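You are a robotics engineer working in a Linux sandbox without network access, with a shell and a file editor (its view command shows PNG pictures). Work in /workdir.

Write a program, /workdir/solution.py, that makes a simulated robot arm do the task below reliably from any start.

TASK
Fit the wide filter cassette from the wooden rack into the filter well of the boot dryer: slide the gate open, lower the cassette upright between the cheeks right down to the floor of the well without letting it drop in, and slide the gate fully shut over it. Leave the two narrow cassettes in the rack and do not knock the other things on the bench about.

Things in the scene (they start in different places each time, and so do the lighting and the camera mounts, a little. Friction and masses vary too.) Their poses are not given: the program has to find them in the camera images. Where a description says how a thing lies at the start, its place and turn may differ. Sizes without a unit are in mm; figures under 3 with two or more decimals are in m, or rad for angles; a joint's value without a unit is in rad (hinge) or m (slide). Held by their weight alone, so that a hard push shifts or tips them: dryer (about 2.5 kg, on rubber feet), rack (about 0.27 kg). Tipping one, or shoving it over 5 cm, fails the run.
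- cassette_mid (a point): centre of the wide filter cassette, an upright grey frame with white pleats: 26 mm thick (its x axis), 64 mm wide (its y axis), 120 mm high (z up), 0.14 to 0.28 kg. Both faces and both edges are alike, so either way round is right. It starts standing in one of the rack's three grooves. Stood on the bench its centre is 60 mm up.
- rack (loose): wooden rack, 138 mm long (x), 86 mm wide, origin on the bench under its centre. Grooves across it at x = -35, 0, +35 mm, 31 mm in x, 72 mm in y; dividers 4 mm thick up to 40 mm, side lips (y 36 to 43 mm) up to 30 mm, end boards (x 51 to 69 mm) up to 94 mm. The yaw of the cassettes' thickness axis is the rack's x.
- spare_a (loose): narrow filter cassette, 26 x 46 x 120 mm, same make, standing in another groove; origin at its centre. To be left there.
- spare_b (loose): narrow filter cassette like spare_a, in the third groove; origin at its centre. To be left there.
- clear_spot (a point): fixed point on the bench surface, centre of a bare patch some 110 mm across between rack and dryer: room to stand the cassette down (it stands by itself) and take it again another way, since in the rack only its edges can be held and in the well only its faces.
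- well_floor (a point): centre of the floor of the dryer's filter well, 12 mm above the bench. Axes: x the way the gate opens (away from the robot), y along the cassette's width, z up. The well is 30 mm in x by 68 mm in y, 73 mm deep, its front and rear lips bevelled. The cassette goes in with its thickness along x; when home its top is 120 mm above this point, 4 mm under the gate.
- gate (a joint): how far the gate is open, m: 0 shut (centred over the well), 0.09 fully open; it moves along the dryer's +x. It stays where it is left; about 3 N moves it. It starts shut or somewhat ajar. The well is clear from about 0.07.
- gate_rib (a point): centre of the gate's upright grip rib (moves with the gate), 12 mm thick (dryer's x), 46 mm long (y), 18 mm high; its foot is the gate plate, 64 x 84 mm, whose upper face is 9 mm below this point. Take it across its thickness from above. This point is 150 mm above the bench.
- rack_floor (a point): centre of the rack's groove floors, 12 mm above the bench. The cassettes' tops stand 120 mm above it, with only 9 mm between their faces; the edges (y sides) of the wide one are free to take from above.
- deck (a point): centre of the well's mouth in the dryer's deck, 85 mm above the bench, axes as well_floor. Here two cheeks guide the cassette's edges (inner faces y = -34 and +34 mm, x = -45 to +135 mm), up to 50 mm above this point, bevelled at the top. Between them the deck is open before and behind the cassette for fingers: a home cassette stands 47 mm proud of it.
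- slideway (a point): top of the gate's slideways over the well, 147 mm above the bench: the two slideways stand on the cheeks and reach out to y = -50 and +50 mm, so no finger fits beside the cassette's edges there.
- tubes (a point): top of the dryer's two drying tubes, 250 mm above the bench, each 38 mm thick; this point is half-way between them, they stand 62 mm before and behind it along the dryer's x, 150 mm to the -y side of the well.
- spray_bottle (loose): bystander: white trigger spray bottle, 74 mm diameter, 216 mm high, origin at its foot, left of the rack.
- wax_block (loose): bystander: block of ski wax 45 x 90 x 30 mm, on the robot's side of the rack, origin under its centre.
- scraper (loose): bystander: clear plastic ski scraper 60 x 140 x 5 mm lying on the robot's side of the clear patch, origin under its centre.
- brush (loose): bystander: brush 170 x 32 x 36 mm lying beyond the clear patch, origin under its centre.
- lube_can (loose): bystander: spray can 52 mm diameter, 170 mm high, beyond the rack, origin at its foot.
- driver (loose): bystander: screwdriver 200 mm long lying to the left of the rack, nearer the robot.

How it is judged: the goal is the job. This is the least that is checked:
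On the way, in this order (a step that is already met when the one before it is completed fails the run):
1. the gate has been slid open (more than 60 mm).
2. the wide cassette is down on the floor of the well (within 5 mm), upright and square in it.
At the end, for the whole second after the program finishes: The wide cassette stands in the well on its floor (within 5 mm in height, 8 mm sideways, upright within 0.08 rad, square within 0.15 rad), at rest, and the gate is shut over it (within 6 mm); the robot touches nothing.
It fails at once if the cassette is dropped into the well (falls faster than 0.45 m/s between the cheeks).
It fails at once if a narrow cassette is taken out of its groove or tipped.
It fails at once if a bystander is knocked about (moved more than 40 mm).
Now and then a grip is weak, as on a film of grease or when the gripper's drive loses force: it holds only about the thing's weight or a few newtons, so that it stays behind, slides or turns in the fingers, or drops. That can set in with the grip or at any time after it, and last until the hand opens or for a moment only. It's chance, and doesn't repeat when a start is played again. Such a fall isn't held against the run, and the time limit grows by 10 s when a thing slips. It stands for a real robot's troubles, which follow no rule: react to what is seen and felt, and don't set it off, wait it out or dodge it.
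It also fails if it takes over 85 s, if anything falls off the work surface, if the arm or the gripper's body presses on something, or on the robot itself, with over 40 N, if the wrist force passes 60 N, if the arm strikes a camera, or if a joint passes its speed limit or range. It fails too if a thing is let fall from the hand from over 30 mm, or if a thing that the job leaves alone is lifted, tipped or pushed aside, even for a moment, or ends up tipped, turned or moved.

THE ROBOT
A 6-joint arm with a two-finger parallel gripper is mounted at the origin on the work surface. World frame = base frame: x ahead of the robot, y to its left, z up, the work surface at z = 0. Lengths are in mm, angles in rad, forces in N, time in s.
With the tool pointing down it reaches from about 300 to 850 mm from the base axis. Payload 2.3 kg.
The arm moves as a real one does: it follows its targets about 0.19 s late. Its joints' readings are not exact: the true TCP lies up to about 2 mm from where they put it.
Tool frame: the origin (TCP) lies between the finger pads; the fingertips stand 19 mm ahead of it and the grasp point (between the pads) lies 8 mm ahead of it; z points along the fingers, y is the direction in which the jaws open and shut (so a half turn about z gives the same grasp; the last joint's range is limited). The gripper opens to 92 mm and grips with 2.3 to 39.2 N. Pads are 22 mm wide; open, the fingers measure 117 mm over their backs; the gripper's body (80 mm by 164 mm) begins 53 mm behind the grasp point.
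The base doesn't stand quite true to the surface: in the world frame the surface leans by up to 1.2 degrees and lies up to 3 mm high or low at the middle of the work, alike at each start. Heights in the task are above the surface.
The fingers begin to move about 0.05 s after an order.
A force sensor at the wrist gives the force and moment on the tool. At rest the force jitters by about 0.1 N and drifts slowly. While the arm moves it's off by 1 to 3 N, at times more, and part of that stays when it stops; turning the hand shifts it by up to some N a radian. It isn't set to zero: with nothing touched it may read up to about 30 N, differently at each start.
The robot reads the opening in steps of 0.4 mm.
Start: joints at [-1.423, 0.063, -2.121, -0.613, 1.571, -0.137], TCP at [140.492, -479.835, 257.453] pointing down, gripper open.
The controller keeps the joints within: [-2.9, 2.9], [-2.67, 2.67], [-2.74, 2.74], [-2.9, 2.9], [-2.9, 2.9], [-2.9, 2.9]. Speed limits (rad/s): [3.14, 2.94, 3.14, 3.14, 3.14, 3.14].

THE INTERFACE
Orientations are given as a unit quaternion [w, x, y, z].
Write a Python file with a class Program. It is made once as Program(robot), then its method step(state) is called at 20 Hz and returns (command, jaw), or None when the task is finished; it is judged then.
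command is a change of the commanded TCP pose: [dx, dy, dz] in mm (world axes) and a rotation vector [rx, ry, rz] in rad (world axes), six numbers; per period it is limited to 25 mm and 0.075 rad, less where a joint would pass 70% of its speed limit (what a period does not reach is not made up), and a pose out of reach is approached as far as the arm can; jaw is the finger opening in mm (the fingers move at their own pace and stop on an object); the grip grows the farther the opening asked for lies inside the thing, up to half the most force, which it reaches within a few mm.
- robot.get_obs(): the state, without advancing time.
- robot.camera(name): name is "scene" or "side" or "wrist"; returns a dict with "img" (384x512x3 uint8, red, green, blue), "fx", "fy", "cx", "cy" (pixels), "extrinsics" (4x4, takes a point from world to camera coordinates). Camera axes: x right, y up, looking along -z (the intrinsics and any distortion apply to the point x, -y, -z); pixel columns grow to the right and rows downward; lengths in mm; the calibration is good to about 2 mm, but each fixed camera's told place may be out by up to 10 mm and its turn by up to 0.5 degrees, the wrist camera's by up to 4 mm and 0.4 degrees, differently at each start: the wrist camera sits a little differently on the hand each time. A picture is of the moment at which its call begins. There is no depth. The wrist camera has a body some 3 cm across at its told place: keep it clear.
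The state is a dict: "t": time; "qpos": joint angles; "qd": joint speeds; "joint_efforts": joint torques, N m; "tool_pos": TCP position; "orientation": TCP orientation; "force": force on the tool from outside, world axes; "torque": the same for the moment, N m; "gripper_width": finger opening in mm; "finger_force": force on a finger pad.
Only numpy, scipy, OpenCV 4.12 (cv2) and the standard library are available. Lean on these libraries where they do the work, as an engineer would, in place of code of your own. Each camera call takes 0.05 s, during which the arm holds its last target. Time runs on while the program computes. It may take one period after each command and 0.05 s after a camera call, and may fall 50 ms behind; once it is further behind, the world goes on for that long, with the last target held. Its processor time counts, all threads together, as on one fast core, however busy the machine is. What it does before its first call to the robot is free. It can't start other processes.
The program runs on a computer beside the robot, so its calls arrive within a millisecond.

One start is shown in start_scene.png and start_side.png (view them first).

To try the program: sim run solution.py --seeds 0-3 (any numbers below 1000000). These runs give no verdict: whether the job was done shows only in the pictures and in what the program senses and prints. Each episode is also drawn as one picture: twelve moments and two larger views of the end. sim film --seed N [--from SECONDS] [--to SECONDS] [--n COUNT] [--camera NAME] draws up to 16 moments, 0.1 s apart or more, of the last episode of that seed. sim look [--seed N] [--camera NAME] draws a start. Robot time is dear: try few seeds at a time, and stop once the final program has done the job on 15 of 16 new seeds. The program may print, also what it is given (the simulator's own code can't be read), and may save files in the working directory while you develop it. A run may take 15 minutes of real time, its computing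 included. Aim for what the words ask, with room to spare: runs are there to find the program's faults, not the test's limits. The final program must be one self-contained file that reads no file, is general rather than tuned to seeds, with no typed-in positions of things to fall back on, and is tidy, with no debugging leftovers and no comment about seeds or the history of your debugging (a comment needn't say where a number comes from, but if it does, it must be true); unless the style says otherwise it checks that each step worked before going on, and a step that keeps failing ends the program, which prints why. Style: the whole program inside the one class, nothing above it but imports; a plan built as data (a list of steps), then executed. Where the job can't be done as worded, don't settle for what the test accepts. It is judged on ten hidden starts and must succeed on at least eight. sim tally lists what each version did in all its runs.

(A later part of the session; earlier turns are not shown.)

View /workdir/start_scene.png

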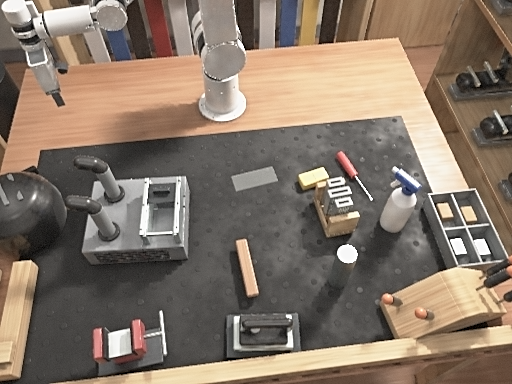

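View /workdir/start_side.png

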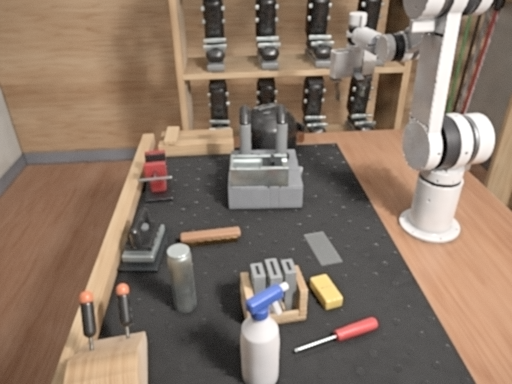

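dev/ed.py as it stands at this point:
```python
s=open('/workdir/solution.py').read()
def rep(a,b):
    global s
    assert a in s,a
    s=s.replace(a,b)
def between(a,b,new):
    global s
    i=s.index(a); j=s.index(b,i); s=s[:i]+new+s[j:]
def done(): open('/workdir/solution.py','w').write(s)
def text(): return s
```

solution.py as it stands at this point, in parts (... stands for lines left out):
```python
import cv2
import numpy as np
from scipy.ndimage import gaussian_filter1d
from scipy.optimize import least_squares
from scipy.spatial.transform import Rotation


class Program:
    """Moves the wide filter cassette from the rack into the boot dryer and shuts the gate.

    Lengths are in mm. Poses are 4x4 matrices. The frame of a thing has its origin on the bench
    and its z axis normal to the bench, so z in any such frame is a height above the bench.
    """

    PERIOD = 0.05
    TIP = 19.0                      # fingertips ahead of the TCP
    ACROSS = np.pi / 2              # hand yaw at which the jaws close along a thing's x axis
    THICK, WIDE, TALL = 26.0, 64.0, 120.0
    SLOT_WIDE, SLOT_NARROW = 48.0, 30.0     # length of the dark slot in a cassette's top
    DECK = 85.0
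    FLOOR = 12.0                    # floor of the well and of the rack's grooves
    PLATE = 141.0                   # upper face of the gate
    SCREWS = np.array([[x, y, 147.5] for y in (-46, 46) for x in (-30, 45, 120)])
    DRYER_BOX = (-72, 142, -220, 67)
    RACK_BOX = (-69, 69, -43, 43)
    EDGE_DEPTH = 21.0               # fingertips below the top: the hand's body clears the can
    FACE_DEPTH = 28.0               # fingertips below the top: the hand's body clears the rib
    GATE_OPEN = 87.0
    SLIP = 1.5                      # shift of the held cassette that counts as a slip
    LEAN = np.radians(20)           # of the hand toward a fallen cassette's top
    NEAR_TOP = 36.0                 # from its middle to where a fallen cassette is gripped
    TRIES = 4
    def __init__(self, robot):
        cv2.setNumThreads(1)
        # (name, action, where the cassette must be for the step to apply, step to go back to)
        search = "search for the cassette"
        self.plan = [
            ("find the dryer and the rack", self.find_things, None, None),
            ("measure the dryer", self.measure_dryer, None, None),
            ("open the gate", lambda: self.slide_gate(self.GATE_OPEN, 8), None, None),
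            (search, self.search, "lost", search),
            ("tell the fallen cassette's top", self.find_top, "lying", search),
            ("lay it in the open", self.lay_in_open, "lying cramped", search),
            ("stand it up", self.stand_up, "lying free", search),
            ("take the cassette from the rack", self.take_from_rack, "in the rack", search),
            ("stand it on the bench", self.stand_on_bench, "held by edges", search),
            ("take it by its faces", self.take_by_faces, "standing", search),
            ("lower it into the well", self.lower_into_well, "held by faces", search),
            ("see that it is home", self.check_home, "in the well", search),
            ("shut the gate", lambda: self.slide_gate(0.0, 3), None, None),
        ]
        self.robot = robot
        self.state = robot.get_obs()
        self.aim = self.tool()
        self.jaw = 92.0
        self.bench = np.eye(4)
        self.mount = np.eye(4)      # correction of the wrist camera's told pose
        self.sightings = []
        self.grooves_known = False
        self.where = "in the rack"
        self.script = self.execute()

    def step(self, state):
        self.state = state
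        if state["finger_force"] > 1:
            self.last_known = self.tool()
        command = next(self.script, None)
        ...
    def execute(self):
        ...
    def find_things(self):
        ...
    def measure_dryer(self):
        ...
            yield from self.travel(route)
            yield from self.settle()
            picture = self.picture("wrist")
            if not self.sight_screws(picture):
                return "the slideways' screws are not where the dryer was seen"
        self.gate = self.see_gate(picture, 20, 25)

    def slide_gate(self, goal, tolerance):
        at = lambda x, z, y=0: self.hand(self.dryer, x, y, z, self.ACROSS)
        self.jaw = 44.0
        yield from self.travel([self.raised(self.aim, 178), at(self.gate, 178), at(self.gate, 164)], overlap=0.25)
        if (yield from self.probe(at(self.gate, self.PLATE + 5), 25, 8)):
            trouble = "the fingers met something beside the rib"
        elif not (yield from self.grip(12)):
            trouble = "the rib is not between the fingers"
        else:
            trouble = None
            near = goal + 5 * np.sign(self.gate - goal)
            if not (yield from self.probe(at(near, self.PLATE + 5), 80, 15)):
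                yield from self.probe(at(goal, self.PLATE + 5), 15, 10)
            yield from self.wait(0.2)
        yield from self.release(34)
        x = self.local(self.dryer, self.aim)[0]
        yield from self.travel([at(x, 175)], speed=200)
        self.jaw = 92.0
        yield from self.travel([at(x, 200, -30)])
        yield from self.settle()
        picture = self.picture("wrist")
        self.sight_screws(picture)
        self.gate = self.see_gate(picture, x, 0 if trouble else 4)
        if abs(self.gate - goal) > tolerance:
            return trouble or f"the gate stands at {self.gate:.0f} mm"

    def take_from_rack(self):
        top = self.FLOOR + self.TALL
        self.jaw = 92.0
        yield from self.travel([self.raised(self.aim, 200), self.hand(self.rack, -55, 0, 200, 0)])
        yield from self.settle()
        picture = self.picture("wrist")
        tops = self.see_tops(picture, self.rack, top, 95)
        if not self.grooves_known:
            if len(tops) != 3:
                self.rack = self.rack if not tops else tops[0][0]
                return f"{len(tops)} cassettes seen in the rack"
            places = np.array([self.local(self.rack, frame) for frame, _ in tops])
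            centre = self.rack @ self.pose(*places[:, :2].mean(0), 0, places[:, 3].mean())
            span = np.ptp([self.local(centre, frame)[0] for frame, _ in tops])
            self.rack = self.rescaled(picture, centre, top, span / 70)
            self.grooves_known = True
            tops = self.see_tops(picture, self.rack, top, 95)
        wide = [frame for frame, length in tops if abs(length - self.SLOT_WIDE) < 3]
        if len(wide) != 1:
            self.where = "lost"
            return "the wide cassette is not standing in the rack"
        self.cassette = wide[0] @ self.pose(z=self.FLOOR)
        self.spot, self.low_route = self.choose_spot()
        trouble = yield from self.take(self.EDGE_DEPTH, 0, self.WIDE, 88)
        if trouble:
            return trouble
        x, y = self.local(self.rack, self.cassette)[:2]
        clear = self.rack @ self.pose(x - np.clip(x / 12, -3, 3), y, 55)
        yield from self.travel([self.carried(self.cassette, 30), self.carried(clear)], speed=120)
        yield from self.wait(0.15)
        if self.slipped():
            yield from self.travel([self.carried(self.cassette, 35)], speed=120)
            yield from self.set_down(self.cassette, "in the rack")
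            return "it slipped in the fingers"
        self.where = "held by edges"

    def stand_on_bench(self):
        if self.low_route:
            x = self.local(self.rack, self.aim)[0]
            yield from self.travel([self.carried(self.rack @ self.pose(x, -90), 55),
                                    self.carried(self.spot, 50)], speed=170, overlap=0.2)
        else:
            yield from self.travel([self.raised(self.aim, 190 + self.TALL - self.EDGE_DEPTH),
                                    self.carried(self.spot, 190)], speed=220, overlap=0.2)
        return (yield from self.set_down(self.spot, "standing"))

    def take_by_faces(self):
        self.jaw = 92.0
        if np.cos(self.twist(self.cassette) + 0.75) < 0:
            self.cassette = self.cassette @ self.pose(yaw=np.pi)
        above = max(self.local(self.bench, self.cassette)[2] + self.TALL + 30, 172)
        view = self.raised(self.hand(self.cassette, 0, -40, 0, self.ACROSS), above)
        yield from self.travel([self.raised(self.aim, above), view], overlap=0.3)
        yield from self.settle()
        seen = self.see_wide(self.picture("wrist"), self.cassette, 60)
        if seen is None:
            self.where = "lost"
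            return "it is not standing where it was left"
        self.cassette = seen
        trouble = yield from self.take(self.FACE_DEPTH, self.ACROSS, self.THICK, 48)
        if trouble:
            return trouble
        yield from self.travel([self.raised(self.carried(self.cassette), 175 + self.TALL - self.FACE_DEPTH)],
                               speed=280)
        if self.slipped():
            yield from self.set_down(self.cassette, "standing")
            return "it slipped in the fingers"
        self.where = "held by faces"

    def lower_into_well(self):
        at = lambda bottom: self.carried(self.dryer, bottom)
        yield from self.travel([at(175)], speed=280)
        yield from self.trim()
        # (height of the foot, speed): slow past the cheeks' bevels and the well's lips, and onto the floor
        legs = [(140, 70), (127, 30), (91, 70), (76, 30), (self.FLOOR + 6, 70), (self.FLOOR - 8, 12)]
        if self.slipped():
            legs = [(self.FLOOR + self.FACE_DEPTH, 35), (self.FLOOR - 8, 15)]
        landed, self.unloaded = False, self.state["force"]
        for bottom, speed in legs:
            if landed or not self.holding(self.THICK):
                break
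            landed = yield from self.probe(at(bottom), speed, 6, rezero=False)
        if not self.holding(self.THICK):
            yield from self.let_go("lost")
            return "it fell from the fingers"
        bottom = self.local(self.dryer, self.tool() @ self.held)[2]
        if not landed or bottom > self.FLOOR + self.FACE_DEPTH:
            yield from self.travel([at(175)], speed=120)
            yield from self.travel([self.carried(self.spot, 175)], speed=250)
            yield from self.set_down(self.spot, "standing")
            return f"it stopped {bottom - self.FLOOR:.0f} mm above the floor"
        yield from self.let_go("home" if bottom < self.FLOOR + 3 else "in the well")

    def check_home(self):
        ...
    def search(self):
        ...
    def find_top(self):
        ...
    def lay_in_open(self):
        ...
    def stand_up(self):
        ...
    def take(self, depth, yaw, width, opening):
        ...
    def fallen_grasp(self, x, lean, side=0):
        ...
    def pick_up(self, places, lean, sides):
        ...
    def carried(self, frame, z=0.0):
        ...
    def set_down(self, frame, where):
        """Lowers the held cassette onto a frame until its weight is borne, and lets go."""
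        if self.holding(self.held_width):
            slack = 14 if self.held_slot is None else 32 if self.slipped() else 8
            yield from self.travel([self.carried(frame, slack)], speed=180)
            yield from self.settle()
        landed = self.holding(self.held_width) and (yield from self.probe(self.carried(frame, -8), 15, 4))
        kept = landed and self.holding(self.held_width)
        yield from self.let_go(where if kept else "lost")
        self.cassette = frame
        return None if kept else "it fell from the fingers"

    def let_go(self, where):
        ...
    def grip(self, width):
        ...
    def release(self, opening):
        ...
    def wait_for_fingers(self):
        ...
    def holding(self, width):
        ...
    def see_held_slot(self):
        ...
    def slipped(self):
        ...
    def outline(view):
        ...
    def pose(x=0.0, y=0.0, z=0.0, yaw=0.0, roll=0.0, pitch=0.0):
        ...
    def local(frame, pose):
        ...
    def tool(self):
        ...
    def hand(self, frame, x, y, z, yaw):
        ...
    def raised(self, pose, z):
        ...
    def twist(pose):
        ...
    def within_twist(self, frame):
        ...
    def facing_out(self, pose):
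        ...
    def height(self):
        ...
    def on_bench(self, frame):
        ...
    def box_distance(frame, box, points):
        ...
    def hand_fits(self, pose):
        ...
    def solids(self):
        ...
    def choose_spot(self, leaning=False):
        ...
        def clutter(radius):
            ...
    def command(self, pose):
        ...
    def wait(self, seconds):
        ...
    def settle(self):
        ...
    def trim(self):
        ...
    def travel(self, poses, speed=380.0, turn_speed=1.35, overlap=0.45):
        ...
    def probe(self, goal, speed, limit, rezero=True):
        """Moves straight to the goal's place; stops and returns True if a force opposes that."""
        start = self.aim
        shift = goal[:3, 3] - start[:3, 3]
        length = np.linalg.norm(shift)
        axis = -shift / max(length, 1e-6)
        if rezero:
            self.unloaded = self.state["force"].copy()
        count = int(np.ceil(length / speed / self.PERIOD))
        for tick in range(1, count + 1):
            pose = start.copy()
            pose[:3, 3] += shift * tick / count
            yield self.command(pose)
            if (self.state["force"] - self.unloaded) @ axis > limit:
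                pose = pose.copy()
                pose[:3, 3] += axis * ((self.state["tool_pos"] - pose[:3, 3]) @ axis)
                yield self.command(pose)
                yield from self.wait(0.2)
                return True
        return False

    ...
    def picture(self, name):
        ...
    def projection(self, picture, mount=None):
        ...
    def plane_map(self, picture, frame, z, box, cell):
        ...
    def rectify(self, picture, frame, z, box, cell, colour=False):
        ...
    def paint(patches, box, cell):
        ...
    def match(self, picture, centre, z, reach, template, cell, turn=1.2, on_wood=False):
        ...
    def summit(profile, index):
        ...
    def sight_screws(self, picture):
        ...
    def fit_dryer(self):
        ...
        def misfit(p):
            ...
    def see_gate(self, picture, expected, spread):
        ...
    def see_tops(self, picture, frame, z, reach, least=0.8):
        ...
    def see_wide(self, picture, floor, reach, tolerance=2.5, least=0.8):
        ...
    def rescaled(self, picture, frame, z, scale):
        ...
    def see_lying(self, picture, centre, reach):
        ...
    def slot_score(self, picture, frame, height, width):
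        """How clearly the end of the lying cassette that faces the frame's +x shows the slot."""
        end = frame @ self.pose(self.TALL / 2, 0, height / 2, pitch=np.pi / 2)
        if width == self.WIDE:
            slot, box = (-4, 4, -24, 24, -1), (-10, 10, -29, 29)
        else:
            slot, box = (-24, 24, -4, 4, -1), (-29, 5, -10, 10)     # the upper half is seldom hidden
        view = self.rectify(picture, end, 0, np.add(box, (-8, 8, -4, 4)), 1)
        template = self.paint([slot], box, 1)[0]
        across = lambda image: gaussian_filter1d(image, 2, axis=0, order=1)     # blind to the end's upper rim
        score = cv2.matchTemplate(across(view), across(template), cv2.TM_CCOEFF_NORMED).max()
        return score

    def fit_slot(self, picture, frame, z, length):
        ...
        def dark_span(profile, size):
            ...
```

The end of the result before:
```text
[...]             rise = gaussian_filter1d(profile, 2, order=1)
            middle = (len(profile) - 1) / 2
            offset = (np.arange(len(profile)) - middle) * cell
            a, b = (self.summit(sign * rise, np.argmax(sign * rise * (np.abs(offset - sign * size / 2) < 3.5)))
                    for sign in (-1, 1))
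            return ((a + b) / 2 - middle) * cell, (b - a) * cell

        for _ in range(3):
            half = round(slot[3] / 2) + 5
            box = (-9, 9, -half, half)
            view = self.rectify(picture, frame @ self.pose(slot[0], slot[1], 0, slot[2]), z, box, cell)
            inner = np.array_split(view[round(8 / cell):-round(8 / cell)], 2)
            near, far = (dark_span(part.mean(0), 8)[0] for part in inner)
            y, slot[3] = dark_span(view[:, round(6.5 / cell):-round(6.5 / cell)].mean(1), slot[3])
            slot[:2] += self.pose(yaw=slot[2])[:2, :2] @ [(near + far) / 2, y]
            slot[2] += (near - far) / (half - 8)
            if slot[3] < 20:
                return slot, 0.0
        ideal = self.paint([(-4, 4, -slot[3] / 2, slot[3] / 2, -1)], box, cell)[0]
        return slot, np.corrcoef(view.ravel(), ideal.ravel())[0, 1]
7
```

```bash
cd /workdir/dev; python3 - <<'E'
from ed import *
rep('''        """Moves straight to the goal's place; stops and returns True if a force opposes that."""
        start = self.aim
''','''        """Moves straight to the goal's place.

        Stops and returns True if a force opposes that, or if the fingers lose what they hold.
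        """
        start, gripping = self.aim, self.state["finger_force"] > 1
        width = self.state["gripper_width"]
''')
rep('''            if (self.state["force"] - self.unloaded) @ axis > limit:''','''            if (self.state["force"] - self.unloaded) @ axis > limit or (gripping and not self.holding(width)):''')
rep("        if not landed or bottom > self.FLOOR + self.FACE_DEPTH:","        if bottom > self.FLOOR + self.FACE_DEPTH:")
rep('''"home" if bottom < self.FLOOR + 3 else''','''"home" if landed and bottom < self.FLOOR + 3 else''')
rep("(self.FLOOR - 8, 12)","(self.FLOOR - 7, 12)"); rep("(self.FLOOR - 8, 15)","(self.FLOOR - 7, 15)")
rep('''        landed = self.holding(self.held_width) and (yield from self.probe(self.carried(frame, -8), 15, 4))
        kept = landed and self.holding(self.held_width)
''','''        if self.holding(self.held_width):
            yield from self.probe(self.carried(frame, -8), 15, 4)
        kept = self.holding(self.held_width)
''')
rep('''The frame of a thing has its origin on the bench
    and its z axis normal to the bench, so z in any such frame is a height above the bench.
''','''The frame of a thing has its z axis normal to the
    bench and its origin on the bench (the dryer's under the well), or under a cassette's foot.
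''')
rep("    DECK = 85.0\n","    DECK = 85.0                     # top of the dryer's body\n")
rep("    SCREWS = np","    # Screw heads on the slideways, and footprints (x0, x1, y0, y1), in each thing's own frame.\n    SCREWS = np")
between("        self.robot = robot\n","        self.script =",'''        self.robot = robot
        self.state = robot.get_obs()
        self.aim = self.tool()                  # the commanded tool pose
        self.jaw = 92.0
        self.unloaded = None                    # force reading at the start of a guarded move
        self.bench = np.eye(4)
        self.mount = np.eye(4)                  # correction of the wrist camera's told pose
        self.scene = None                       # the scene camera's picture of the start
        self.sightings = []                     # of the screws
        self.dryer = self.gate = self.rack = self.spot = self.low_route = None
        self.grooves_known = False
        self.where = "in the rack"
        self.cassette = self.lying = self.last_known = None
        self.held = None                        # the cassette's frame in the tool's
        self.held_width = self.held_slot = self.held_force = None
''')
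rep('''        score = cv2.matchTemplate(across(view), across(template), cv2.TM_CCOEFF_NORMED).max()
        return score
''','''        return cv2.matchTemplate(across(view), across(template), cv2.TM_CCOEFF_NORMED).max()
''')
rep('''    def slide_gate(self, goal, tolerance):
''','''    def slide_gate(self, goal, tolerance):
        """Takes the rib, slides the gate to the goal, lets go and looks at where it stands."""
''')
rep('''    def take_from_rack(self):
''','''    def take_from_rack(self):
        """Picks out the wide cassette by its slot and lifts it by its edges above the rack's lips."""
''')
rep('''    def stand_on_bench(self):
''','''    def stand_on_bench(self):
        """Carries it out sideways and low, or over the top where that way is not open."""
''')
rep('''    def take_by_faces(self):
''','''    def take_by_faces(self):
        """Finds it where it stands and lifts it by its faces above the dryer's height."""
''')
rep('''    def lower_into_well(self):
''','''    def lower_into_well(self):
        """Lowers it until the floor bears it; if it jams, takes it back to the bench for a new grip."""
''')
rep('''        yield from self.travel([self.raised(self.aim, 178), at(self.gate, 178), at(self.gate, 164)], overlap=0.25)''','''        yield from self.travel([self.raised(self.aim, 178), at(self.gate, 178), at(self.gate, 164)],
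                               overlap=0.25)''')
done()
E
cd ..; sed -n 300,660p solution.py; sim run solution.py --seeds 100-107 > dev/f1.txt; grep -v "done$\|printed" dev/f1.txt; grep -c "shut the gate: done" dev/f1.txt
```

```text
            reach = np.hypot(*end[:2, 3])
            back = np.clip(reach - 320 if index else 760 - reach, 100, 185)
            yield from self.travel([self.hand(self.within_twist(end @ self.pose(x=back)), 0, 0, 195, 0)])
            yield from self.settle()
            scores[index] = self.slot_score(self.picture("wrist"), end, height, width)
            if not 0.3 < scores[0] < 0.65:
                break
        frame = ends[np.argmin(scores)]
        self.lying = frame, height, width
        self.spot, _ = self.choose_spot(leaning=True)
        folded = abs(self.twist(frame)) < 1.3 and np.hypot(*frame[:2, 3]) < 455
        cramped = folded or self.fallen_grasp(-self.NEAR_TOP, self.LEAN) is None
        self.where = "lying cramped" if cramped else "lying free"

    def lay_in_open(self):
        """Moves the fallen cassette from near the base or an obstacle to where the hand can lean."""
        _, height, width = self.lying
        trouble = yield from self.pick_up((0, -20, 20, -40, 40), 0, (0, 1, -1))
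        if trouble:
            return trouble
        goal = self.facing_out(self.spot)
        yield from self.travel([self.carried(goal, 170)])
        self.lying = goal, height, width
        return (yield from self.set_down(goal, "lying free"))

    def stand_up(self):
        """Grips the fallen cassette near its top, turns it upright and stands it on a free spot."""
        _, height, width = self.lying
        trouble = yield from self.pick_up((-self.NEAR_TOP,), self.LEAN, (0,))
        if trouble:
            return trouble
        goal = self.facing_out(self.spot)
        yield from self.travel([self.hand(goal, 0, 0, 180, 0)])
        yield from self.settle()
        self.held = self.held @ self.pose(self.TALL / 2, 0, height / 2, pitch=-np.pi / 2)
        yield from self.travel([self.carried(goal, 24)], turn_speed=0.9)
        trouble = yield from self.set_down(goal, "standing")
        yield from self.travel([self.hand(goal, 0, 0, self.TALL - 20, 0)], turn_speed=0.9)
        if width == self.THICK:
            self.cassette = goal @ self.pose(yaw=-np.pi / 2)
        return trouble

    # ---------------------------------------------------------------- handling the cassette

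    def take(self, depth, yaw, width, opening):
        """Grips the standing cassette from above and checks that it follows a short lift."""
        at = lambda z: self.hand(self.cassette, 0, 0, self.TALL + z, yaw)
        self.last_known = self.cassette
        self.jaw = opening
        yield from self.travel([at(14)], speed=200)
        yield from self.settle()
        if (yield from self.probe(at(-depth), 70, 6)):
            yield from self.travel([at(25)])
            return "the fingers met something on the way down"
        yield from self.trim()
        gripped = yield from self.grip(width)
        self.held, self.held_width = np.linalg.inv(at(-depth)) @ self.cassette, width
        self.held_slot, self.held_force = self.see_held_slot(), self.state["finger_force"]
        if gripped:
            yield from self.travel([at(8 - depth)], speed=60)
            yield from self.wait(0.2)
            if not self.slipped():
                return None
            yield from self.probe(at(-depth), 20, 5)
            yield from self.wait(0.2)
        yield from self.release(opening)
        yield from self.travel([at(25)], speed=150)
        return "it did not come up with the fingers" if gripped else "it is not between the fingers"

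    def fallen_grasp(self, x, lean, side=0):
        """Tool pose for the fallen cassette, x along its length, or None if the hand does not fit.

        The hand leans toward -x; side (+1 or -1) also moves and rolls it that way along y.
        """
        frame, height, _ = self.lying
        frame = self.within_twist(frame @ self.pose(x=x))       # closing, the jaws square the cassette up
        level = max(height - 20, 18) + 5 * abs(side)
        grasp = frame @ self.pose(0, 10 * side, level, 0, -0.17 * side, -lean) @ self.pose(z=8, roll=np.pi)
        if self.hand_fits(grasp):
            return grasp

    def pick_up(self, places, lean, sides):
        """Grips the fallen cassette in the first way that fits and lifts it clear of the obstacles."""
        frame, height, width = self.lying
        self.where, self.last_known = "lost", frame
        ways = [(x, self.fallen_grasp(x, lean, side)) for side in sides for x in places]
        x, grasp = next((way for way in ways if way[1] is not None), (None, None))
        if grasp is None:
            return "it lies where the hand does not fit"
        above = self.hand(self.on_bench(grasp), 0, 0, 180, 0)
        self.jaw = min(width + 40, 92)
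        if self.height() < height:
            yield from self.travel([self.raised(self.aim, height + 20)])
        else:
            yield from self.travel([above])
        yield from self.travel([self.raised(grasp, height + 15)], speed=200, turn_speed=0.5)
        yield from self.trim()
        blocked = yield from self.probe(grasp, 50, 6)
        yield from self.settle()
        if blocked or not (yield from self.grip(width)):
            yield from self.release(92)
            yield from self.travel([above], speed=250)
            return "the fingers did not close on it"
        level = self.local(self.bench, grasp)[2] - 8
        self.held = np.linalg.inv(self.pose(x, 0, level, pitch=-lean) @ self.pose(z=8, roll=np.pi))
        self.held_slot, self.held_width = None, width
        yield from self.travel([self.raised(grasp, height + 50), above], speed=170, turn_speed=0.5)

    def carried(self, frame, z=0.0):
        """Tool pose that holds the cassette's foot at height z over a frame."""
        return frame @ self.pose(z=z) @ np.linalg.inv(self.held)

    def set_down(self, frame, where):
        """Lowers the held cassette onto a frame until its weight is borne, and lets go."""
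        if self.holding(self.held_width):
            slack = 14 if self.held_slot is None else 32 if self.slipped() else 8
            yield from self.travel([self.carried(frame, slack)], speed=180)
            yield from self.settle()
        if self.holding(self.held_width):
            yield from self.probe(self.carried(frame, -8), 15, 4)
        kept = self.holding(self.held_width)
        yield from self.let_go(where if kept else "lost")
        self.cassette = frame
        return None if kept else "it fell from the fingers"

    def let_go(self, where):
        self.where = where
        yield from self.release(self.held_width + 20)

    def grip(self, width):
        self.jaw = max(width - 14, 0)
        yield from self.wait_for_fingers()
        return self.holding(width)

    def release(self, opening):
        self.jaw = opening
        yield from self.wait_for_fingers()

    def wait_for_fingers(self):
        yield from self.wait(0.15)
        for _ in range(30):
            before = self.state["gripper_width"]
            yield from self.wait(0.1)
            if abs(self.state["gripper_width"] - before) < 0.5:
                break

    def holding(self, width):
        return abs(self.state["gripper_width"] - width) < 4

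    def see_held_slot(self):
        """A plan of the held cassette's top, from its middle to the side nearer the camera."""
        box = (-11, 11, 0, 30) if self.held_width == self.THICK else (-10, 10, -29, 29)
        picture = self.picture("wrist")
        return self.rectify(picture, self.tool() @ self.held, self.TALL, box, 0.25)

    def slipped(self):
        """Whether the grip has weakened, or the cassette has moved in it, since it was taken."""
        if not self.holding(self.held_width) or self.state["finger_force"] < 0.8 * self.held_force:
            return True
        margin = 12
        score = cv2.matchTemplate(self.outline(self.see_held_slot()),
                                  self.outline(self.held_slot)[margin:-margin, margin:-margin], cv2.TM_CCOEFF_NORMED)
        _, peak, _, place = cv2.minMaxLoc(score)
        return peak < 0.5 or np.linalg.norm(np.subtract(place, margin)) * 0.25 > self.SLIP

    @staticmethod
    def outline(view):
        """Keeps the sharp edges of a view and drops its shading."""
        view = np.log(view + 10)
        return cv2.GaussianBlur(view, (0, 0), 2) - cv2.GaussianBlur(view, (0, 0), 6)

    # ---------------------------------------------------------------- geometry

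    @staticmethod
    def pose(x=0.0, y=0.0, z=0.0, yaw=0.0, roll=0.0, pitch=0.0):
        matrix = np.eye(4)
        matrix[:3, :3] = Rotation.from_euler("ZYX", [yaw, pitch, roll]).as_matrix()
        matrix[:3, 3] = x, y, z
        return matrix

    @staticmethod
    def local(frame, pose):
        """x, y, z and yaw of a pose in a frame."""
        m = np.linalg.inv(frame) @ pose
        return np.r_[m[:3, 3], np.arctan2(m[1, 0], m[0, 0])]

    def tool(self):
        matrix = np.eye(4)
        matrix[:3, :3] = Rotation.from_quat(self.state["orientation"], scalar_first=True).as_matrix()
        matrix[:3, 3] = self.state["tool_pos"]
        return matrix

    def hand(self, frame, x, y, z, yaw):
        """Tool pose that points down at the bench with the fingertips at x, y, z of a frame."""
        return frame @ self.pose(x, y, z + self.TIP, yaw, roll=np.pi)

    def raised(self, pose, z):
        """The tool pose moved along the bench's normal until the fingertips are at height z."""
        moved = pose.copy()
        moved[:3, 3] += self.bench[:3, 2] * (z + self.TIP - self.local(self.bench, pose)[2])
        return moved

    @staticmethod
    def twist(pose):
        """Heading of a pose's x axis against the arm's plane: minus the last joint's angle there."""
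        heading = np.arctan2(pose[1, 0], pose[0, 0]) - np.arctan2(pose[1, 3], pose[0, 3]) + 0.15
        return (heading + np.pi) % (2 * np.pi) - np.pi

    def within_twist(self, frame):
        """The frame, turned as little as it takes for the hand to be able to head along its x axis."""
        return frame @ self.pose(yaw=np.clip(self.twist(frame), -2.72, 2.72) - self.twist(frame))

    def facing_out(self, pose):
        """Frame on the bench under a pose, its x axis pointing away from the robot's base."""
        return self.on_bench(self.pose(*pose[:3, 3], np.arctan2(pose[1, 3], pose[0, 3])))

    def height(self):
        """Of the fingertips' target above the bench."""
        return self.local(self.bench, self.aim)[2] - self.TIP

    def on_bench(self, frame):
        x, y, _, yaw = self.local(self.bench, frame)
        return self.bench @ self.pose(x, y, 0, yaw)

    @staticmethod
    def box_distance(frame, box, points):
        """Distance of world points from a rectangle (x0, x1, y0, y1) of a frame."""
        p = ((points - frame[:3, 3]) @ frame[:3, :3])[..., :2]
        return np.linalg.norm(p - np.clip(p, box[::2], box[1::2]), axis=-1)

    def hand_fits(self, pose):
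        """Whether the open hand and its camera are clear of the dryer and the rack at a tool pose."""
        body = [(x, y, z) for x in (-40, 0, 40) for y in (-82, -40, 0, 40, 82) for z in (-45, -100)]
        points = np.array(body + [(0, -58, 15), (0, 58, 15), (100, 18, -120)]) @ pose[:3, :3].T + pose[:3, 3]
        heights = (points - self.bench[:3, 3]) @ self.bench[:3, 2]
        return not any(np.any((self.box_distance(frame, box, points) < 2) & (heights < top + 2))
                       for frame, box, top in self.solids())

    def solids(self):
        """Blocks (frame, rectangle, height) that enclose the dryer and the rack."""
        return [(self.dryer, self.DRYER_BOX, self.DECK), (self.dryer, (-45, 135, -50, 50), 148),
                (self.dryer, (-60, 130, -260, -125), 250), (self.rack, self.RACK_BOX, self.FLOOR + self.TALL)]

    def choose_spot(self, leaning=False):
        """A bare patch of bench, and whether a low carry from the rack's side can reach it.

        For a hand that will be leaning outward, the bench beyond the patch must be open as well.
        """
        cell, half = 4, 280
        between = (self.rack[:3, 3] + (self.dryer @ [35, 40, 0, 1])[:3]) / 2
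        centre = self.on_bench(self.pose(*between))
        view = self.rectify(self.scene, centre, 0, (-half, half, -half, half), cell, colour=True)
        smooth = cv2.GaussianBlur(view, (0, 0), 1.5)
        edges = (np.square(np.gradient(smooth, axis=(0, 1))).sum(0)).max(-1)
        edges = np.minimum(edges, 60).astype(np.float32)
        ticks = np.arange(-half, half + 1, cell)
        grid = np.stack([*np.meshgrid(ticks, ticks), np.zeros(edges.shape)], -1)
        points = grid @ centre[:3, :3].T + centre[:3, 3]

        def clutter(radius):
            disc = cv2.getStructuringElement(cv2.MORPH_ELLIPSE, (2 * radius // cell | 1,) * 2)
            return cv2.filter2D(edges, -1, disc / disc.sum())

        exit_point = (self.rack @ [self.local(self.rack, self.cassette)[0], -90, 0, 1])[:3]
        low = (points - self.rack[:3, 3]) @ self.rack[:3, 1] < -90
        for share in (0, 0.25, 0.5, 0.75):
            way = exit_point + share * (points - exit_point)
            low &= self.box_distance(self.dryer, self.DRYER_BOX, way) > 60
        reach = np.linalg.norm(points[..., :2], axis=-1)
        room_at = lambda p: np.minimum(self.box_distance(self.dryer, self.DRYER_BOX, p),
                                       self.box_distance(self.rack, self.RACK_BOX, p))
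        room = room_at(points)
        cost = clutter(56) + np.linalg.norm(grid, axis=-1) / 60 + np.maximum(100 - room, 0) / 20
        cost += np.where(low, 0, 3 + clutter(120))
        if leaning:
            for beyond in (50, 100, 150):
                cost += np.maximum(92 - room_at(points * (1 + beyond / reach[..., None])), 0)
        unfit = (room < 62) | (reach < (470 if leaning else 400)) | (reach > (510 if leaning else 700))
        cost[unfit | (np.abs(grid).max(-1) > half - 56)] = np.inf
        best = np.unravel_index(np.argmin(cost), cost.shape)
        return centre @ self.pose(*grid[best], self.local(centre, self.dryer)[3]), low[best]

    # ---------------------------------------------------------------- motion

    def command(self, pose):
        turn = Rotation.from_matrix(pose[:3, :3] @ self.aim[:3, :3].T).as_rotvec()
        change = np.r_[pose[:3, 3] - self.aim[:3, 3], turn]
        self.aim = pose
        return change

    def wait(self, seconds):
        for _ in range(round(seconds / self.PERIOD)):
            yield np.zeros(6)

    def settle(self):
        """Waits for the arm to come to rest, and makes up any motion that the controller cut short."""
        for _ in range(2):
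            yield from self.wait(0.25)
            for _ in range(15):
                if np.abs(self.state["qd"]).max() < 0.02:
                    break
                yield from self.wait(self.PERIOD)
            miss = np.linalg.inv(self.aim) @ self.tool()
            if np.linalg.norm(miss[:3, 3]) < 4 and Rotation.from_matrix(miss[:3, :3]).magnitude() < 0.02:
                break
            goal, self.aim = self.aim, self.tool()
            yield from self.travel([goal], speed=100)

    def trim(self):
        """Removes what is left between the target and the pose the arm has come to rest at."""
        goal = self.aim
        yield from self.settle()
        yield from self.wait(0.15)
        self.aim = self.tool()
        yield from self.travel([goal])
        yield from self.wait(0.15)

    def travel(self, poses, speed=380.0, turn_speed=1.35, overlap=0.45):
        """Moves smoothly through the poses; each leg begins a little before the last one ends."""
        start, legs, end, last = self.aim, [], 0.0, 0.0
        for a, b in zip([start] + poses, poses):
            shift = b[:3, 3] - a[:3, 3]
            turn = Rotation.from_matrix(b[:3, :3] @ a[:3, :3].T).as_rotvec()
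            if abs(turn[2]) > 2 and turn[2] * (self.twist(b) - self.twist(a)) < 0:
                turn *= 1 - 2 * np.pi / np.linalg.norm(turn)    # the way round that the last joint allows
            length, angle = np.linalg.norm(shift), np.linalg.norm(turn)
            duration = max(np.pi / 2 * max(length / speed, angle / turn_speed), np.sqrt(length / 250),
                           np.sqrt(angle / 1.5), self.PERIOD)
            begin = end - overlap * min(last, duration)
            legs.append((begin, duration, shift, turn))
            end, last = begin + duration, duration
        for tick in range(1, int(np.ceil(end / self.PERIOD)) + 1):
            pose = start.copy()
            for begin, duration, shift, turn in legs:
                share = (1 - np.cos(np.pi * np.clip((tick * self.PERIOD - begin) / duration, 0, 1))) / 2
                pose[:3, 3] += share * shift
                pose[:3, :3] = Rotation.from_rotvec(share * turn).as_matrix() @ pose[:3, :3]
            yield self.command(pose)

    def probe(self, goal, speed, limit, rezero=True):
        """Moves straight to the goal's place.

        Stops and returns True if a force opposes that, or if the fingers lose what they hold.
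        """
        start, gripping = self.aim, self.state["finger_force"] > 1
        width = self.state["gripper_width"]
        shift = goal[:3, 3] - start[:3, 3]
        length = np.linalg.norm(shift)
        axis = -shift / max(length, 1e-6)
        if rezero:
            self.unloaded = self.state["force"].copy()
        count = int(np.ceil(length / speed / self.PERIOD))
        for tick in range(1, count + 1):
            pose = start.copy()
            pose[:3, 3] += shift * tick / count
            yield self.command(pose)
            if (self.state["force"] - self.unloaded) @ axis > limit or (gripping and not self.holding(width)):
                pose = pose.copy()
                pose[:3, 3] += axis * ((self.state["tool_pos"] - pose[:3, 3]) @ axis)
                yield self.command(pose)
                yield from self.wait(0.2)
seed 100: ran (42.86 s, 0.21 s of it while the program computed)
  peaks (forces smoothed over 0.04 s; joint_speed as a share of its limit): {'wrist_N': 12.89, 'joint_speed': 0.57}
seed 101: ran (42.03 s, 0.23 s of it while the program computed)
  peaks (forces smoothed over 0.04 s; joint_speed as a share of its limit): {'wrist_N': 13.05, 'joint_speed': 0.44}
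seed 102: ran (41.98 s, 0.18 s of it while the program computed)
  peaks (forces smoothed over 0.04 s; joint_speed as a share of its limit): {'wrist_N': 12.2, 'joint_speed': 0.5}
seed 103: ran (55.48 s, 0.18 s of it while the program computed)
  peaks (forces smoothed over 0.04 s; joint_speed as a share of its limit): {'wrist_N': 11.01, 'joint_speed': 0.51}
     18.7 s  take the cassette from the rack: it did not come up with the fingers
     24.5 s  take the cassette from the rack: it did not come up with the fingers
seed 104: ran (43.19 s, 0.19 s of it while the program computed)
  peaks (forces smoothed over 0.04 s; joint_speed as a share of its limit): {'wrist_N': 15.19, 'joint_speed': 0.49}
seed 105: ran (41.86 s, 0.16 s of it while the program computed)
  peaks (forces smoothed over 0.04 s; joint_speed as a share of its limit): {'wrist_N': 11.7, 'joint_speed': 0.57}
seed 106: ran (42.93 s, 0.33 s of it while the program computed)
  peaks (forces smoothed over 0.04 s; joint_speed as a share of its limit): {'wrist_N': 17.47, 'joint_speed': 0.52}
seed 107: ran (41.83 s, 0.33 s of it while the program computed)
  peaks (forces smoothed over 0.04 s; joint_speed as a share of its limit): {'wrist_N': 14.67, 'joint_speed': 0.59}
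seed 100 drawn, picture: /workdir/pics/film_56_100.png
seed 101 drawn, picture: /workdir/pics/film_56_101.png
seed 102 drawn, picture: /workdir/pics/film_56_102.png
seed 103 drawn, picture: /workdir/pics/film_56_103.png
seed 104 drawn, picture: /workdir/pics/film_56_104.png
seed 105 drawn, picture: /workdir/pics/film_56_105.png
seed 106 drawn, picture: /workdir/pics/film_56_106.png
seed 107 drawn, picture: /workdir/pics/film_56_107.png
8 run
8
```

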